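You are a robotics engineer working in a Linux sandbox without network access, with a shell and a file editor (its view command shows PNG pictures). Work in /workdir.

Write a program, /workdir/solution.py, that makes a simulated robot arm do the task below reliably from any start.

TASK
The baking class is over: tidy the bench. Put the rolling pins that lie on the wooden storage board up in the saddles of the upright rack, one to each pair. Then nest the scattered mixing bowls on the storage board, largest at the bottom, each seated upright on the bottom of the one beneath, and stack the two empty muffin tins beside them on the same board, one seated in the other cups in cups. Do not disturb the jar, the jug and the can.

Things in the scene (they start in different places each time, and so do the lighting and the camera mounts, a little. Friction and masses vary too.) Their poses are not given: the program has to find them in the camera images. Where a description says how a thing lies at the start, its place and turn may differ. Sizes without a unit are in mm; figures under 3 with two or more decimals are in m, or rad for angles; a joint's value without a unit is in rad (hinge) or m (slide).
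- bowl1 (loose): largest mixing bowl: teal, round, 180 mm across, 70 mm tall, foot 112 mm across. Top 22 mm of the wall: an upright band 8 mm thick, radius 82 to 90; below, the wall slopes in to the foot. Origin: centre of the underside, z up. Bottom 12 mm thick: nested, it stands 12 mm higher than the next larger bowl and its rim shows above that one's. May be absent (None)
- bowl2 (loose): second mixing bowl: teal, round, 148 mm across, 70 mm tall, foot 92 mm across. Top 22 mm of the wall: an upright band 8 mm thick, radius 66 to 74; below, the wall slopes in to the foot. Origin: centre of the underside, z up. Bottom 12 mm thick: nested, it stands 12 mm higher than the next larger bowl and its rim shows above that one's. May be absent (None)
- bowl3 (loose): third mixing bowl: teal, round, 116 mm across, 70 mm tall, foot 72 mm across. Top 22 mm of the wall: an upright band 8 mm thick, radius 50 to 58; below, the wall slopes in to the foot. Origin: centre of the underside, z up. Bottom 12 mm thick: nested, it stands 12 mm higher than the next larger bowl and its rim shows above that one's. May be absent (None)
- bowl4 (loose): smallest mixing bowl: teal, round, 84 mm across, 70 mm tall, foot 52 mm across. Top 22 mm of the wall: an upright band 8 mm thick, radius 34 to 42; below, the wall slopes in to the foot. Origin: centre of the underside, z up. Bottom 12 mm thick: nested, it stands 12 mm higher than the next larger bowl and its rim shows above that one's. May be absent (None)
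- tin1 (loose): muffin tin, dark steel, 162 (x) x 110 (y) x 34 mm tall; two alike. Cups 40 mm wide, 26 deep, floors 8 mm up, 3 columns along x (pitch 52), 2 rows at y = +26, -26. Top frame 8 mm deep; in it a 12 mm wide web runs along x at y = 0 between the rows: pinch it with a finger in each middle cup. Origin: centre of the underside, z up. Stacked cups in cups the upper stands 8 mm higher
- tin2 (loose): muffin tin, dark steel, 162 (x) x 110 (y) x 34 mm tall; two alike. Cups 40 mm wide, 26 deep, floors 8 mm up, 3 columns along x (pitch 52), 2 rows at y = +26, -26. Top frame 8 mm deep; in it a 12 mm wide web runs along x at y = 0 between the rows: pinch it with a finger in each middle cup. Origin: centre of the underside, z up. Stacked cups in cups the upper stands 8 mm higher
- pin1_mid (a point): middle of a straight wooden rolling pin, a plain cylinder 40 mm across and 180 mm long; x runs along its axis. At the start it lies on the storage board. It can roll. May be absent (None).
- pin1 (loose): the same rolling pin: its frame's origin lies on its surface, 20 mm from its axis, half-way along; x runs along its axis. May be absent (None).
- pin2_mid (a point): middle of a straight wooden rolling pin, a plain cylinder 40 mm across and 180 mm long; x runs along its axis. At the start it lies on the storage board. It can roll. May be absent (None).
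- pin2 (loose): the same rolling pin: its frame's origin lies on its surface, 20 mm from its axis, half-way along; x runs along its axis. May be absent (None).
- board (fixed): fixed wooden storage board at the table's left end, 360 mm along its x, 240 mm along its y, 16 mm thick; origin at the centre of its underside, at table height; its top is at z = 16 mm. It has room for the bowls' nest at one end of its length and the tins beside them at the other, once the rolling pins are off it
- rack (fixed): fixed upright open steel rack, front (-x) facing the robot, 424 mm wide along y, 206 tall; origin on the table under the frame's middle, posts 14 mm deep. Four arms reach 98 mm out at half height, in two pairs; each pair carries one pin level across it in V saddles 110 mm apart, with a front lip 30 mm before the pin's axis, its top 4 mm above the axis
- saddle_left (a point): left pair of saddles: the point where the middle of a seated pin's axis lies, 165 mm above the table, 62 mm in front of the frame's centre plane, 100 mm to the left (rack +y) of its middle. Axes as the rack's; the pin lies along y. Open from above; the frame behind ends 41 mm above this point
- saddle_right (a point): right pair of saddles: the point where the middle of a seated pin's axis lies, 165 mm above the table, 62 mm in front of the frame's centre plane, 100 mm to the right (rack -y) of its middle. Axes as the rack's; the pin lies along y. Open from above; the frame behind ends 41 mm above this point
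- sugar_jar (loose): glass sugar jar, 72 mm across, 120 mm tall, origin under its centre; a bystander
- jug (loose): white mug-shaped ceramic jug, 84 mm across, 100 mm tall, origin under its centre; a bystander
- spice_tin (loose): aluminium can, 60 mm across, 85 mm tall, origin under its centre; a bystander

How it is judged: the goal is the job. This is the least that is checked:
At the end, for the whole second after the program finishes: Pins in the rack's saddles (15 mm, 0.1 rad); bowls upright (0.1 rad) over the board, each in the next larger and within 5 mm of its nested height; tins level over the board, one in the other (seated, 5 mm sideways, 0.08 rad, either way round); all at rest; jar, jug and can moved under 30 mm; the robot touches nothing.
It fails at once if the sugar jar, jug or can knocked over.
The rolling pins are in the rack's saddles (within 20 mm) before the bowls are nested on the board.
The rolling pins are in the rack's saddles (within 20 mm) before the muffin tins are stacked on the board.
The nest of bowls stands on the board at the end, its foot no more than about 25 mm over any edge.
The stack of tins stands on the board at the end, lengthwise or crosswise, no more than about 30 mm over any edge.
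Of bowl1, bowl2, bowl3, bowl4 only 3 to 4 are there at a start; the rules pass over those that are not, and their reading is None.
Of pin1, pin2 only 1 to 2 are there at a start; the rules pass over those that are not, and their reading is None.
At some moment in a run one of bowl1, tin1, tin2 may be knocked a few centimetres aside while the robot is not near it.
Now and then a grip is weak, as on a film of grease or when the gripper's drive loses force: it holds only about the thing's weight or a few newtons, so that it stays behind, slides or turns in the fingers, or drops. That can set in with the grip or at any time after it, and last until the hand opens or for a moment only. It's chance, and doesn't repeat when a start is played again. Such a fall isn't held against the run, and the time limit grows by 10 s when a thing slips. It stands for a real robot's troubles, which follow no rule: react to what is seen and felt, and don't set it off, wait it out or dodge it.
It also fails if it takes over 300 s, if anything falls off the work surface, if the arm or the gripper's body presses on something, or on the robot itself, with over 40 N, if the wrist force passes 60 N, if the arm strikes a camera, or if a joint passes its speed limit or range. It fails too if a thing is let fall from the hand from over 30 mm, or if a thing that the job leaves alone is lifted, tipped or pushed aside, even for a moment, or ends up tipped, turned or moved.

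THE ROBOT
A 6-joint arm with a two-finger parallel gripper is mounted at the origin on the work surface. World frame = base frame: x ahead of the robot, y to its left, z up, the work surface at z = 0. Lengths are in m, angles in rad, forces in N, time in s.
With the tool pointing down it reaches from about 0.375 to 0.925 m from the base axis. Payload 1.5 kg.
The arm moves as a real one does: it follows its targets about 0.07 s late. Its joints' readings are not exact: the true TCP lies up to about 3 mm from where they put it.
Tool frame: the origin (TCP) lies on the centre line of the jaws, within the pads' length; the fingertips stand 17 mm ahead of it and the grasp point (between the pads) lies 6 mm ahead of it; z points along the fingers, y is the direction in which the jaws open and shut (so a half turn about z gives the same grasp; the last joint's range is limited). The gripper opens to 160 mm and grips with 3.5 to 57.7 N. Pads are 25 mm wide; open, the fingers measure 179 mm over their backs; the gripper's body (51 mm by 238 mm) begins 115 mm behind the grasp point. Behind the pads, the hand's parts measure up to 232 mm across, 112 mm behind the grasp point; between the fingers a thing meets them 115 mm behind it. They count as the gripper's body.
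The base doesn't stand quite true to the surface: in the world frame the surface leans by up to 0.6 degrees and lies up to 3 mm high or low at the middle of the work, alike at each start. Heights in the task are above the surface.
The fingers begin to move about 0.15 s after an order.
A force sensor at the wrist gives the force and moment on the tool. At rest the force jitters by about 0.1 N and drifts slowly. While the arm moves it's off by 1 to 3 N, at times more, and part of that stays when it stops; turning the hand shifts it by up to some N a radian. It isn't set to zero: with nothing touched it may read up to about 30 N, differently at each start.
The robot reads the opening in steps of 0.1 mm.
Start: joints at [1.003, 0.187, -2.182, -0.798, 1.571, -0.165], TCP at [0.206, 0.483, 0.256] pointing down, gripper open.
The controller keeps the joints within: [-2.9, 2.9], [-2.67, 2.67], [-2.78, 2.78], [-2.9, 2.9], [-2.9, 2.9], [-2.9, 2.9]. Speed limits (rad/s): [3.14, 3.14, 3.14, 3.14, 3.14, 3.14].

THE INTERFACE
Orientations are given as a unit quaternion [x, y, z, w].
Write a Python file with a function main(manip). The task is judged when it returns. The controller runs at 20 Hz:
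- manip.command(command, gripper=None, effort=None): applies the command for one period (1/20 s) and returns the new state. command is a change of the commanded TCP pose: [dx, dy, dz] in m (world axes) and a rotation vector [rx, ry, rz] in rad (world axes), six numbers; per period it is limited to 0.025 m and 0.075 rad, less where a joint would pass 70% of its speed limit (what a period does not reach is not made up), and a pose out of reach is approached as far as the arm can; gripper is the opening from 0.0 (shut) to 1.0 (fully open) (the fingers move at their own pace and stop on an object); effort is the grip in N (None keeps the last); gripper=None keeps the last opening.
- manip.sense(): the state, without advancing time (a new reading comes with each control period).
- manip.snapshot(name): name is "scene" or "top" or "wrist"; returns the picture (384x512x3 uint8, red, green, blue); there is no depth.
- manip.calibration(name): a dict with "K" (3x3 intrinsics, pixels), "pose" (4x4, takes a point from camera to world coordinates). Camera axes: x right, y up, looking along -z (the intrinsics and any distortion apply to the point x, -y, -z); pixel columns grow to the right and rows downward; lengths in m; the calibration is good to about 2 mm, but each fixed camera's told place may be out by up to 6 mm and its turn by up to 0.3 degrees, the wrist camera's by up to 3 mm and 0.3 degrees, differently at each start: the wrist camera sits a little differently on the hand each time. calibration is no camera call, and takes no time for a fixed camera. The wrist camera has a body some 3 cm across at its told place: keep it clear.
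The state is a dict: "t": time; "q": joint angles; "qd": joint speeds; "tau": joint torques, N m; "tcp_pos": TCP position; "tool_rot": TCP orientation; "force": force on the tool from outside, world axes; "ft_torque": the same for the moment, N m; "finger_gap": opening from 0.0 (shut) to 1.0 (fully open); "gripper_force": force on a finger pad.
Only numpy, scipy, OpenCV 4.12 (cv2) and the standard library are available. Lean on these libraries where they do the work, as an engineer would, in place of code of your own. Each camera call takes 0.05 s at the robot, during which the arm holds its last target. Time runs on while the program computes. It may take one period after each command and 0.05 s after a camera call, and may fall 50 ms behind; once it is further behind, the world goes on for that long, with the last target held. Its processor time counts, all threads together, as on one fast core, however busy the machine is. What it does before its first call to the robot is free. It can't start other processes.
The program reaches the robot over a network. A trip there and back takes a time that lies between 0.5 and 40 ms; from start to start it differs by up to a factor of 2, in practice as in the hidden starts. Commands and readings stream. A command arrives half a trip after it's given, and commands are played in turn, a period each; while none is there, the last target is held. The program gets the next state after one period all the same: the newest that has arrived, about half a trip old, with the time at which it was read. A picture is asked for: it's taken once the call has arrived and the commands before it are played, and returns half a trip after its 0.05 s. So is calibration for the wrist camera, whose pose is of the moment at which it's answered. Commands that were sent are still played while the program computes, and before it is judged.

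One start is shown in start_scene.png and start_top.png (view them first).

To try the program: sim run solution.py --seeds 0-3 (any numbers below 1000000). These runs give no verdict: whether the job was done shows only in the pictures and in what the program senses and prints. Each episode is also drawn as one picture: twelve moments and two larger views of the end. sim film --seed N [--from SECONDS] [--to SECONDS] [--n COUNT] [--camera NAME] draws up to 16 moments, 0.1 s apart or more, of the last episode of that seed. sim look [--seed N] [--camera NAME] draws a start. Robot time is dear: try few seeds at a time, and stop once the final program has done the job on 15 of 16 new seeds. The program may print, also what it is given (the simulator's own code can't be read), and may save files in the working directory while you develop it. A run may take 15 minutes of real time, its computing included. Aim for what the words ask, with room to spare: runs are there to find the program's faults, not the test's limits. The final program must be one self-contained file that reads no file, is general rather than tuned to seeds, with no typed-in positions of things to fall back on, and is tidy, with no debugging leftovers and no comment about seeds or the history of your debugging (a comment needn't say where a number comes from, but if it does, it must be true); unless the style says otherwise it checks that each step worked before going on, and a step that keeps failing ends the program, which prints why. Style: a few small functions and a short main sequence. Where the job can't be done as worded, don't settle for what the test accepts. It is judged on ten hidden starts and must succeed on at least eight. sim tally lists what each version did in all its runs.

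View /workdir/start_scene.png

View /workdir/start_top.png

```bash
cd /workdir; ls -la; sim --help; sim run --help; sim look --help; sim film --help; nproc; python3 -V; python3 -c "import numpy, scipy, cv2; print(numpy.__version__, scipy.__version__, cv2.__version__)"
```

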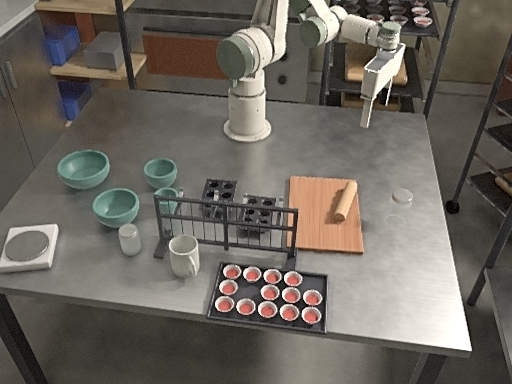

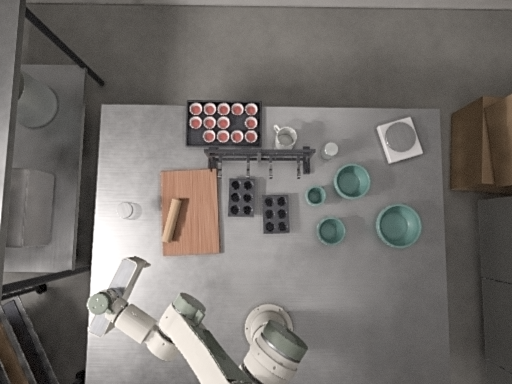

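```text
total 564
drwxr-xr-x  3 agent agent   4096 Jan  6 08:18 .
drwxr-xr-x 23 root  root    4096 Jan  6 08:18 ..
drwxr-xr-x  2 agent agent   4096 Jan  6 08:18 pics
-rw-r--r--  1 agent agent 298577 Jan  1  1970 start_scene.png
-rw-r--r--  1 agent agent 264694 Jan  1  1970 start_top.png
usage: sim [-h] {run,look,film,tally} ...

positional arguments:
  {run,look,film,tally}

options:
  -h, --help            show this help message and exit
usage: sim run [-h] [--seeds SEEDS] [--film] program

positional arguments:
  program

options:
  -h, --help     show this help message and exit
  --seeds SEEDS
  --film
usage: sim look [-h] [--seed SEED] [--camera CAMERA]

options:
  -h, --help       show this help message and exit
  --seed SEED
  --camera CAMERA
usage: sim film [-h] [--seed SEED] [--from START] [--to STOP] [--n N]
                [--camera CAMERA]

options:
  -h, --help       show this help message and exit
  --seed SEED
  --from START
  --to STOP
  --n N
  --camera CAMERA
4
Python 3.13.15
2.3.5 1.16.1 4.12.0
```

```bash
cd /workdir; sim tally; for s in 1 2 3; do sim look --seed $s --camera top; done; sim look --seed 1 --camera wrist; sim look --seed 1; ls pics
```

```text
no runs yet
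picture: /workdir/pics/look_1.png
picture: /workdir/pics/look_2.png
picture: /workdir/pics/look_3.png
picture: /workdir/pics/look_4.png
picture: /workdir/pics/look_5.png
look_1.png
look_2.png
look_3.png
look_4.png
look_5.png
```

```bash
cd /workdir; python3 -c "
import cv2,numpy as np
im=[cv2.imread(f'pics/look_{i}.png') for i in range(1,6)]
print([i.shape for i in im])
im=[cv2.resize(i,(768,576),interpolation=cv2.INTER_CUBIC) for i in im]
cv2.imwrite('m.png',np.vstack([np.hstack(im[:2]),np.hstack(im[2:4])]))
"
```

View /workdir/m.png

```text
[(384, 512, 3), (384, 512, 3), (384, 512, 3), (384, 512, 3), (384, 512, 3)]
```

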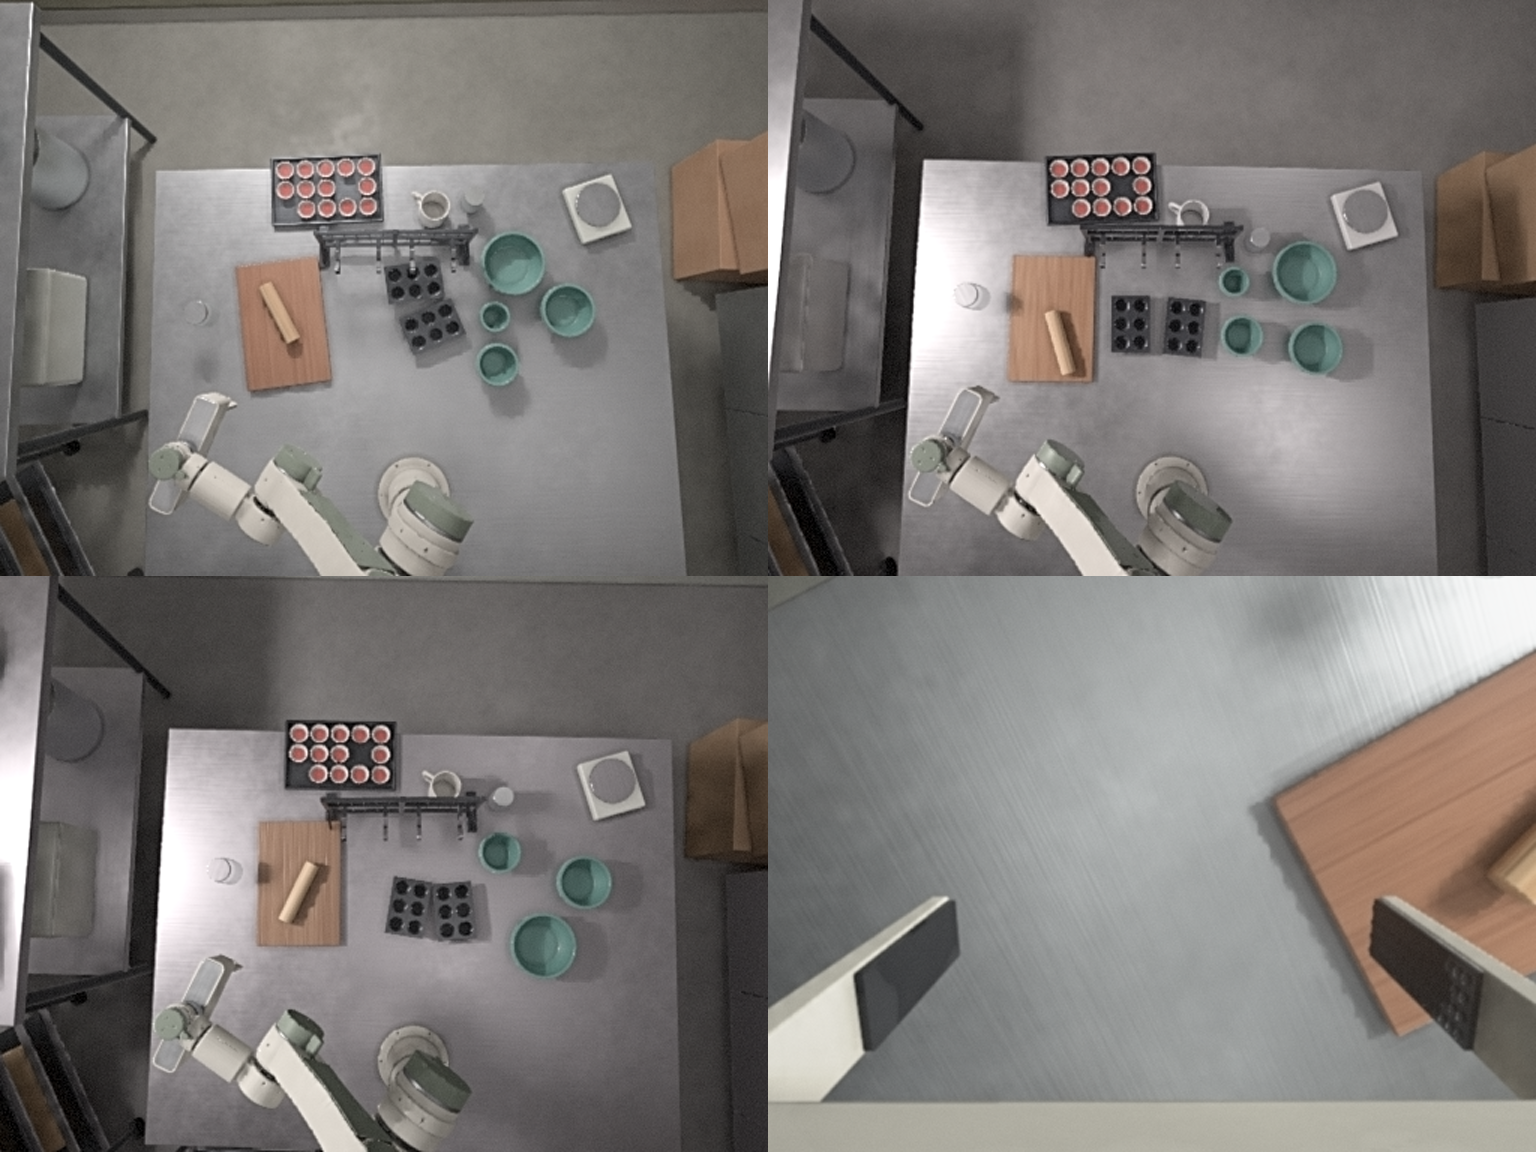

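```bash
cd /workdir; mkdir -p d; cat > probe0.py <<'E'
import numpy as np, cv2, pickle, time
from scipy.spatial.transform import Rotation as R
def main(m):
    np.set_printoptions(precision=4,suppress=True)
    s=m.sense(); print(s)
    print(R.from_quat(s['tool_rot']).as_matrix())
    out={}
    for n in ['top','scene','wrist']:
        c=m.calibration(n); print(n,c); out[n]=(m.snapshot(n),c)
    T=np.eye(4);T[:3,:3]=R.from_quat(s['tool_rot']).as_matrix();T[:3,3]=s['tcp_pos']
    print(np.linalg.inv(T)@np.array(out['wrist'][1]['pose']))
    pickle.dump(out,open('d/p0_%d.pkl'%(time.time()*1000%1e8),'wb'))
E
sim run probe0.py --seeds 1; ls d pics
```

```bash
cd /workdir; for s in 4 5 6 7 8 9 10 11 12 13 14 15; do sim look --seed $s --camera top; done; ls pics
```

```text
seed 1: ran (1.61 s)
  peaks (forces smoothed over 0.04 s; joint_speed as a share of its limit): {'wrist_N': 0.03, 'joint_speed': 0.0}
  printed:
    {'t': 0.0, 'q': array([ 1.0028,  0.1924, -2.1816, -0.7919,  1.5708, -0.1652]), 'qd': array([-0.0004,  0.0005, -0.0011,  0.001 ,  0.0021,  0.0015]), 'tau': array([  0.0757, -31.5476,  21.6084,  -4.9724,   0.0142,   0.0051]), 'tcp_pos': array([0.2047, 0.4813, 0.2515]), 'tool_rot': array([ 0.8343,  0.5513, -0.0052,  0.0023]), 'force': array([  1.9411, -11.896 ,  -5.4582]), 'ft_torque': array([-0.1261,  0.0527, -0.1499]), 'gripper_force': 0.0, 'finger_gap': 1.0003250812703177}
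    [[ 0.392   0.92   -0.0061]
     [ 0.9199 -0.392  -0.0095]
     [-0.0112 -0.0019 -0.9999]]
    top {'K': array([[358.5368,   0.    , 256.3695],
           [  0.    , 358.5368, 189.3125],
           [  0.    ,   0.    ,   1.    ]]), 'pose': array([[-0.0204,  0.9936, -0.1113,  0.4092],
           [-0.9998, -0.0198,  0.0065,  0.0862],
           [ 0.0043,  0.1114,  0.9938,  1.5613],
           [ 0.    ,  0.    ,  0.    ,  1.    ]])}
    scene {'K': array([[503.8847,   0.    , 245.6699],
           [  0.    , 503.8847, 200.09  ],
           [  0.    ,   0.    ,   1.    ]]), 'pose': array([[-0.1364, -0.6339,  0.7613,  1.7783],
           [ 0.9907, -0.0866,  0.1053,  0.2514],
           [-0.0008,  0.7685,  0.6398,  1.1248],
           [ 0.    ,  0.    ,  0.    ,  1.    ]])}
    wrist {'K': array([[357.3944,   0.    , 257.298 ],
           [  0.    , 357.3944, 189.2759],
           [  0.    ,   0.    ,   1.    ]]), 'pose': array([[ 0.92  ,  0.3808,  0.0928,  0.2289],
           [-0.3919,  0.8945,  0.2153,  0.5503],
           [-0.001 , -0.2344,  0.9721,  0.4325],
           [ 0.    ,  0.    ,  0.    ,  1.    ]])}
    [[ 0.0001  0.9747  0.2236  0.071 ]
     [ 1.      0.0001 -0.0008 -0.0052]
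     [-0.0008  0.2236 -0.9747 -0.1818]
     [ 0.      0.      0.      1.    ]]
1 run
d:
p0_23672168.pkl

pics:
look_1.png
look_2.png
look_3.png
look_4.png
look_5.png
```

```text
picture: /workdir/pics/look_6.png
picture: /workdir/pics/look_7.png
picture: /workdir/pics/look_8.png
picture: /workdir/pics/look_9.png
picture: /workdir/pics/look_10.png
picture: /workdir/pics/look_11.png
picture: /workdir/pics/look_12.png
picture: /workdir/pics/look_13.png
picture: /workdir/pics/look_14.png
picture: /workdir/pics/look_15.png
picture: /workdir/pics/look_16.png
picture: /workdir/pics/look_17.png
look_1.png
look_10.png
look_11.png
look_12.png
look_13.png
look_14.png
look_15.png
look_16.png
look_17.png
look_2.png
look_3.png
look_4.png
look_5.png
look_6.png
look_7.png
look_8.png
look_9.png
```

```bash
cd /workdir; python3 -c "
import cv2,numpy as np
im=[cv2.imread(f'pics/look_{i}.png')[80:300,90:460] for i in range(6,18)]
im=[cv2.resize(i,None,fx=1.8,fy=1.8,interpolation=cv2.INTER_CUBIC) for i in im]
cv2.imwrite('m.png',np.vstack([np.hstack(im[k:k+3]) for k in range(0,12,3)]))
"
```

View /workdir/m.png

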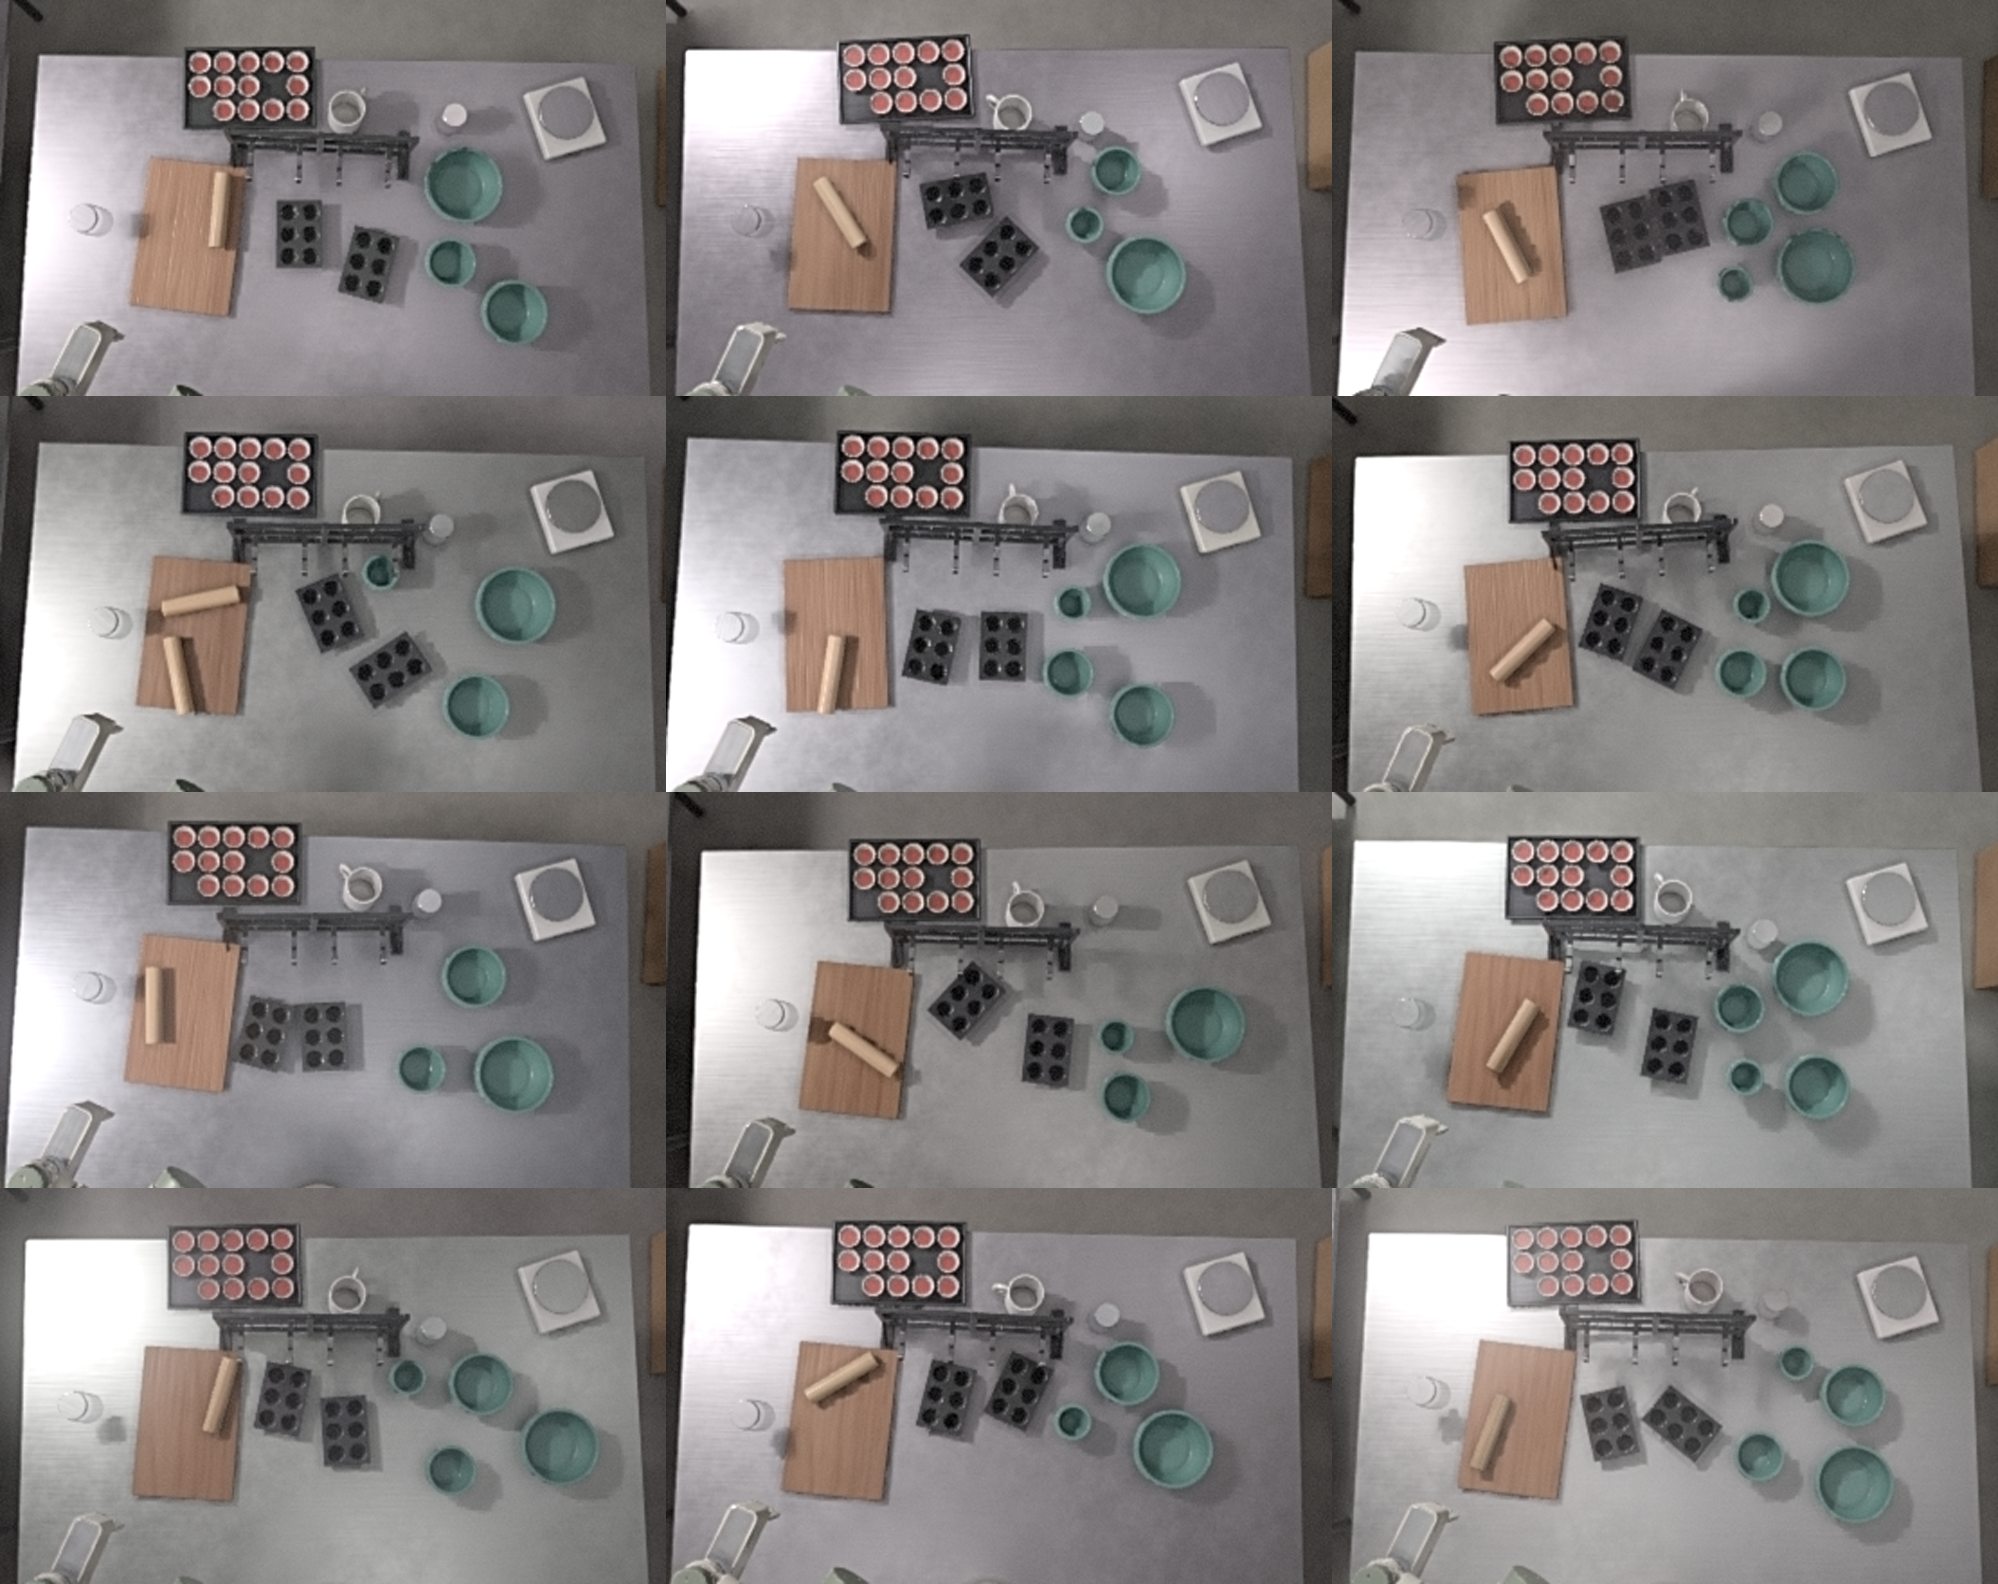

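```bash
cd /workdir; cat > probe1.py <<'E'
import numpy as np, cv2, pickle, time
from scipy.spatial.transform import Rotation as R
def rot(yaw,tilt=0): return R.from_euler('z',yaw)*R.from_euler('y',tilt)*R.from_euler('x',np.pi)
class A:
    def __init__(s,m): s.m=m; s.s=m.sense(); s.log=[]; s.shots=[]; s.yaw=None
    def step(s,c=np.zeros(6),**k):
        s.s=s.m.command(c,**k); s.log.append((np.array(c),s.s))
    def wait(s,n,**k):
        for _ in range(n): s.step(**k)
    def go(s,p,yaw,tilt=0):
        p0=s.s['tcp_pos']; r0=R.from_quat(s.s['tool_rot']); x=r0.as_matrix()[:,0]
        y0=np.arctan2(x[1],x[0]); t0=-np.arcsin(x[2]); 
        if s.yaw is not None: y0=s.yaw+(y0-s.yaw+np.pi)%(2*np.pi)-np.pi
        s.yaw=yaw
        d=np.array(p)-p0; n=int(max(np.linalg.norm(d)/.35,abs(yaw-y0)/1.2,abs(tilt-t0)/.8,.3)*1.5*20)+1
        pu=0; pr=r0; e=(r0*rot(y0,t0).inv()).as_rotvec()
        for i in range(1,n+1):
            u=i/n;u=u*u*(3-2*u); r=R.from_rotvec(e*(1-u))*rot(y0+u*(yaw-y0),t0+u*(tilt-t0))
            s.step(np.r_[d*(u-pu),(r*pr.inv()).as_rotvec()]); pu=u;pr=r
        s.wait(8)
        print(round(s.s['t'],2),(s.s['tcp_pos']-p)*1000,(R.from_quat(s.s['tool_rot'])*rot(yaw,tilt).inv()).as_rotvec()*1000,s.s['q'],s.s['force'])
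    def shot(s,n='wrist'):
        s.shots.append((n,s.m.snapshot(n),s.m.calibration(n),s.m.sense()))
def main(m):
    np.set_printoptions(precision=3,suppress=True,linewidth=200)
    a=A(m); a.wait(4); a.shot('top'); a.shot('scene'); a.shot()
    a.go([.55,.37,.30],0); a.shot()
    a.go([.70,.08,.30],0); a.shot()
    a.go([.55,.05,.30],0); a.shot()
    a.go([.55,-.28,.30],0); a.shot()
    a.go([.55,-.28,.17],0); a.shot()
    a.go([.52,.03,.25],0); a.shot()
    a.go([.52,.03,.14],0); a.wait(25,gripper=.25);a.shot()
    a.go([.52,.03,.28],0,-.6); a.shot()
    a.wait(20,gripper=0.); a.shot()
    a.go([.58,.05,.30],1.57); a.wait(20,gripper=1.); a.shot(); a.shot('scene')
    a.go([.68,.08,.30],2.8); a.shot()
    pickle.dump((a.shots,a.log),open('d/p1_%d.pkl'%(time.time()*1000%1e9),'wb'))
E
sim run probe1.py --seeds 1; ls d
```

```text
seed 1: ran (23.05 s)
  peaks (forces smoothed over 0.04 s; joint_speed as a share of its limit): {'wrist_N': 3.64, 'joint_speed': 0.51}
  printed:
    2.5 [0.896 1.398 3.605] [ -2.3   -10.15   -0.301] [ 0.465  0.395 -1.702 -0.534  1.564  0.466] [ -2.232 -11.987  -5.572]
    4.48 [0.001 0.557 0.165] [ 0.965 -0.593  0.589] [-0.009  0.485 -1.563 -0.478  1.572 -0.009] [ -2.319 -12.013  -5.322]
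    5.72 [0.619 0.064 0.249] [-0.458 -0.26   0.38 ] [-0.066  0.165 -2.033 -0.627  1.57  -0.066] [ -2.352 -12.023  -5.547]
    7.7 [-0.569 -0.17  -0.302] [ 0.341  0.201 -0.495] [-0.612  0.302 -1.849 -0.58   1.571 -0.612] [ -2.17  -12.269  -5.425]
    8.84 [ 1.456 -0.902  2.492] [-2.88  -4.308  0.176] [-0.611  0.53  -1.997 -0.961  1.571 -0.611] [ -2.104 -12.225  -5.278]
    10.78 [-1.532  0.683 -2.235] [ 2.424  4.035 -0.549] [-0.109  0.192 -2.204 -0.822  1.573 -0.108] [ -2.119 -12.134  -5.56 ]
    11.81 [ 2.254 -0.559  2.294] [-0.612 -5.591 -0.669] [-0.109  0.478 -2.313 -1.226  1.571 -0.109] [ -2.142 -12.27   -5.38 ]
    14.74 [0.293 0.163 0.448] [-0.536 -0.922  0.591] [-0.151  0.485 -2.661 -2.171  1.656 -0.126] [ -3.577 -12.178  -7.021]
    18.42 [-0.462 -0.248 -0.442] [ 0.241  0.905 -0.599] [-0.063  0.228 -1.952 -0.609  1.571 -1.633] [  2.848 -10.947  -5.425]
    21.59 [ 0.042 -0.012 -0.403] [-0.017  0.627  0.147] [-0.009  0.444 -1.631 -0.504  1.571 -2.809] [ 2.7   -6.321 -5.285]
seed 1 drawn, picture: /workdir/pics/film_2_1.png
1 run
p0_23672168.pkl
p1_223882104.pkl
```

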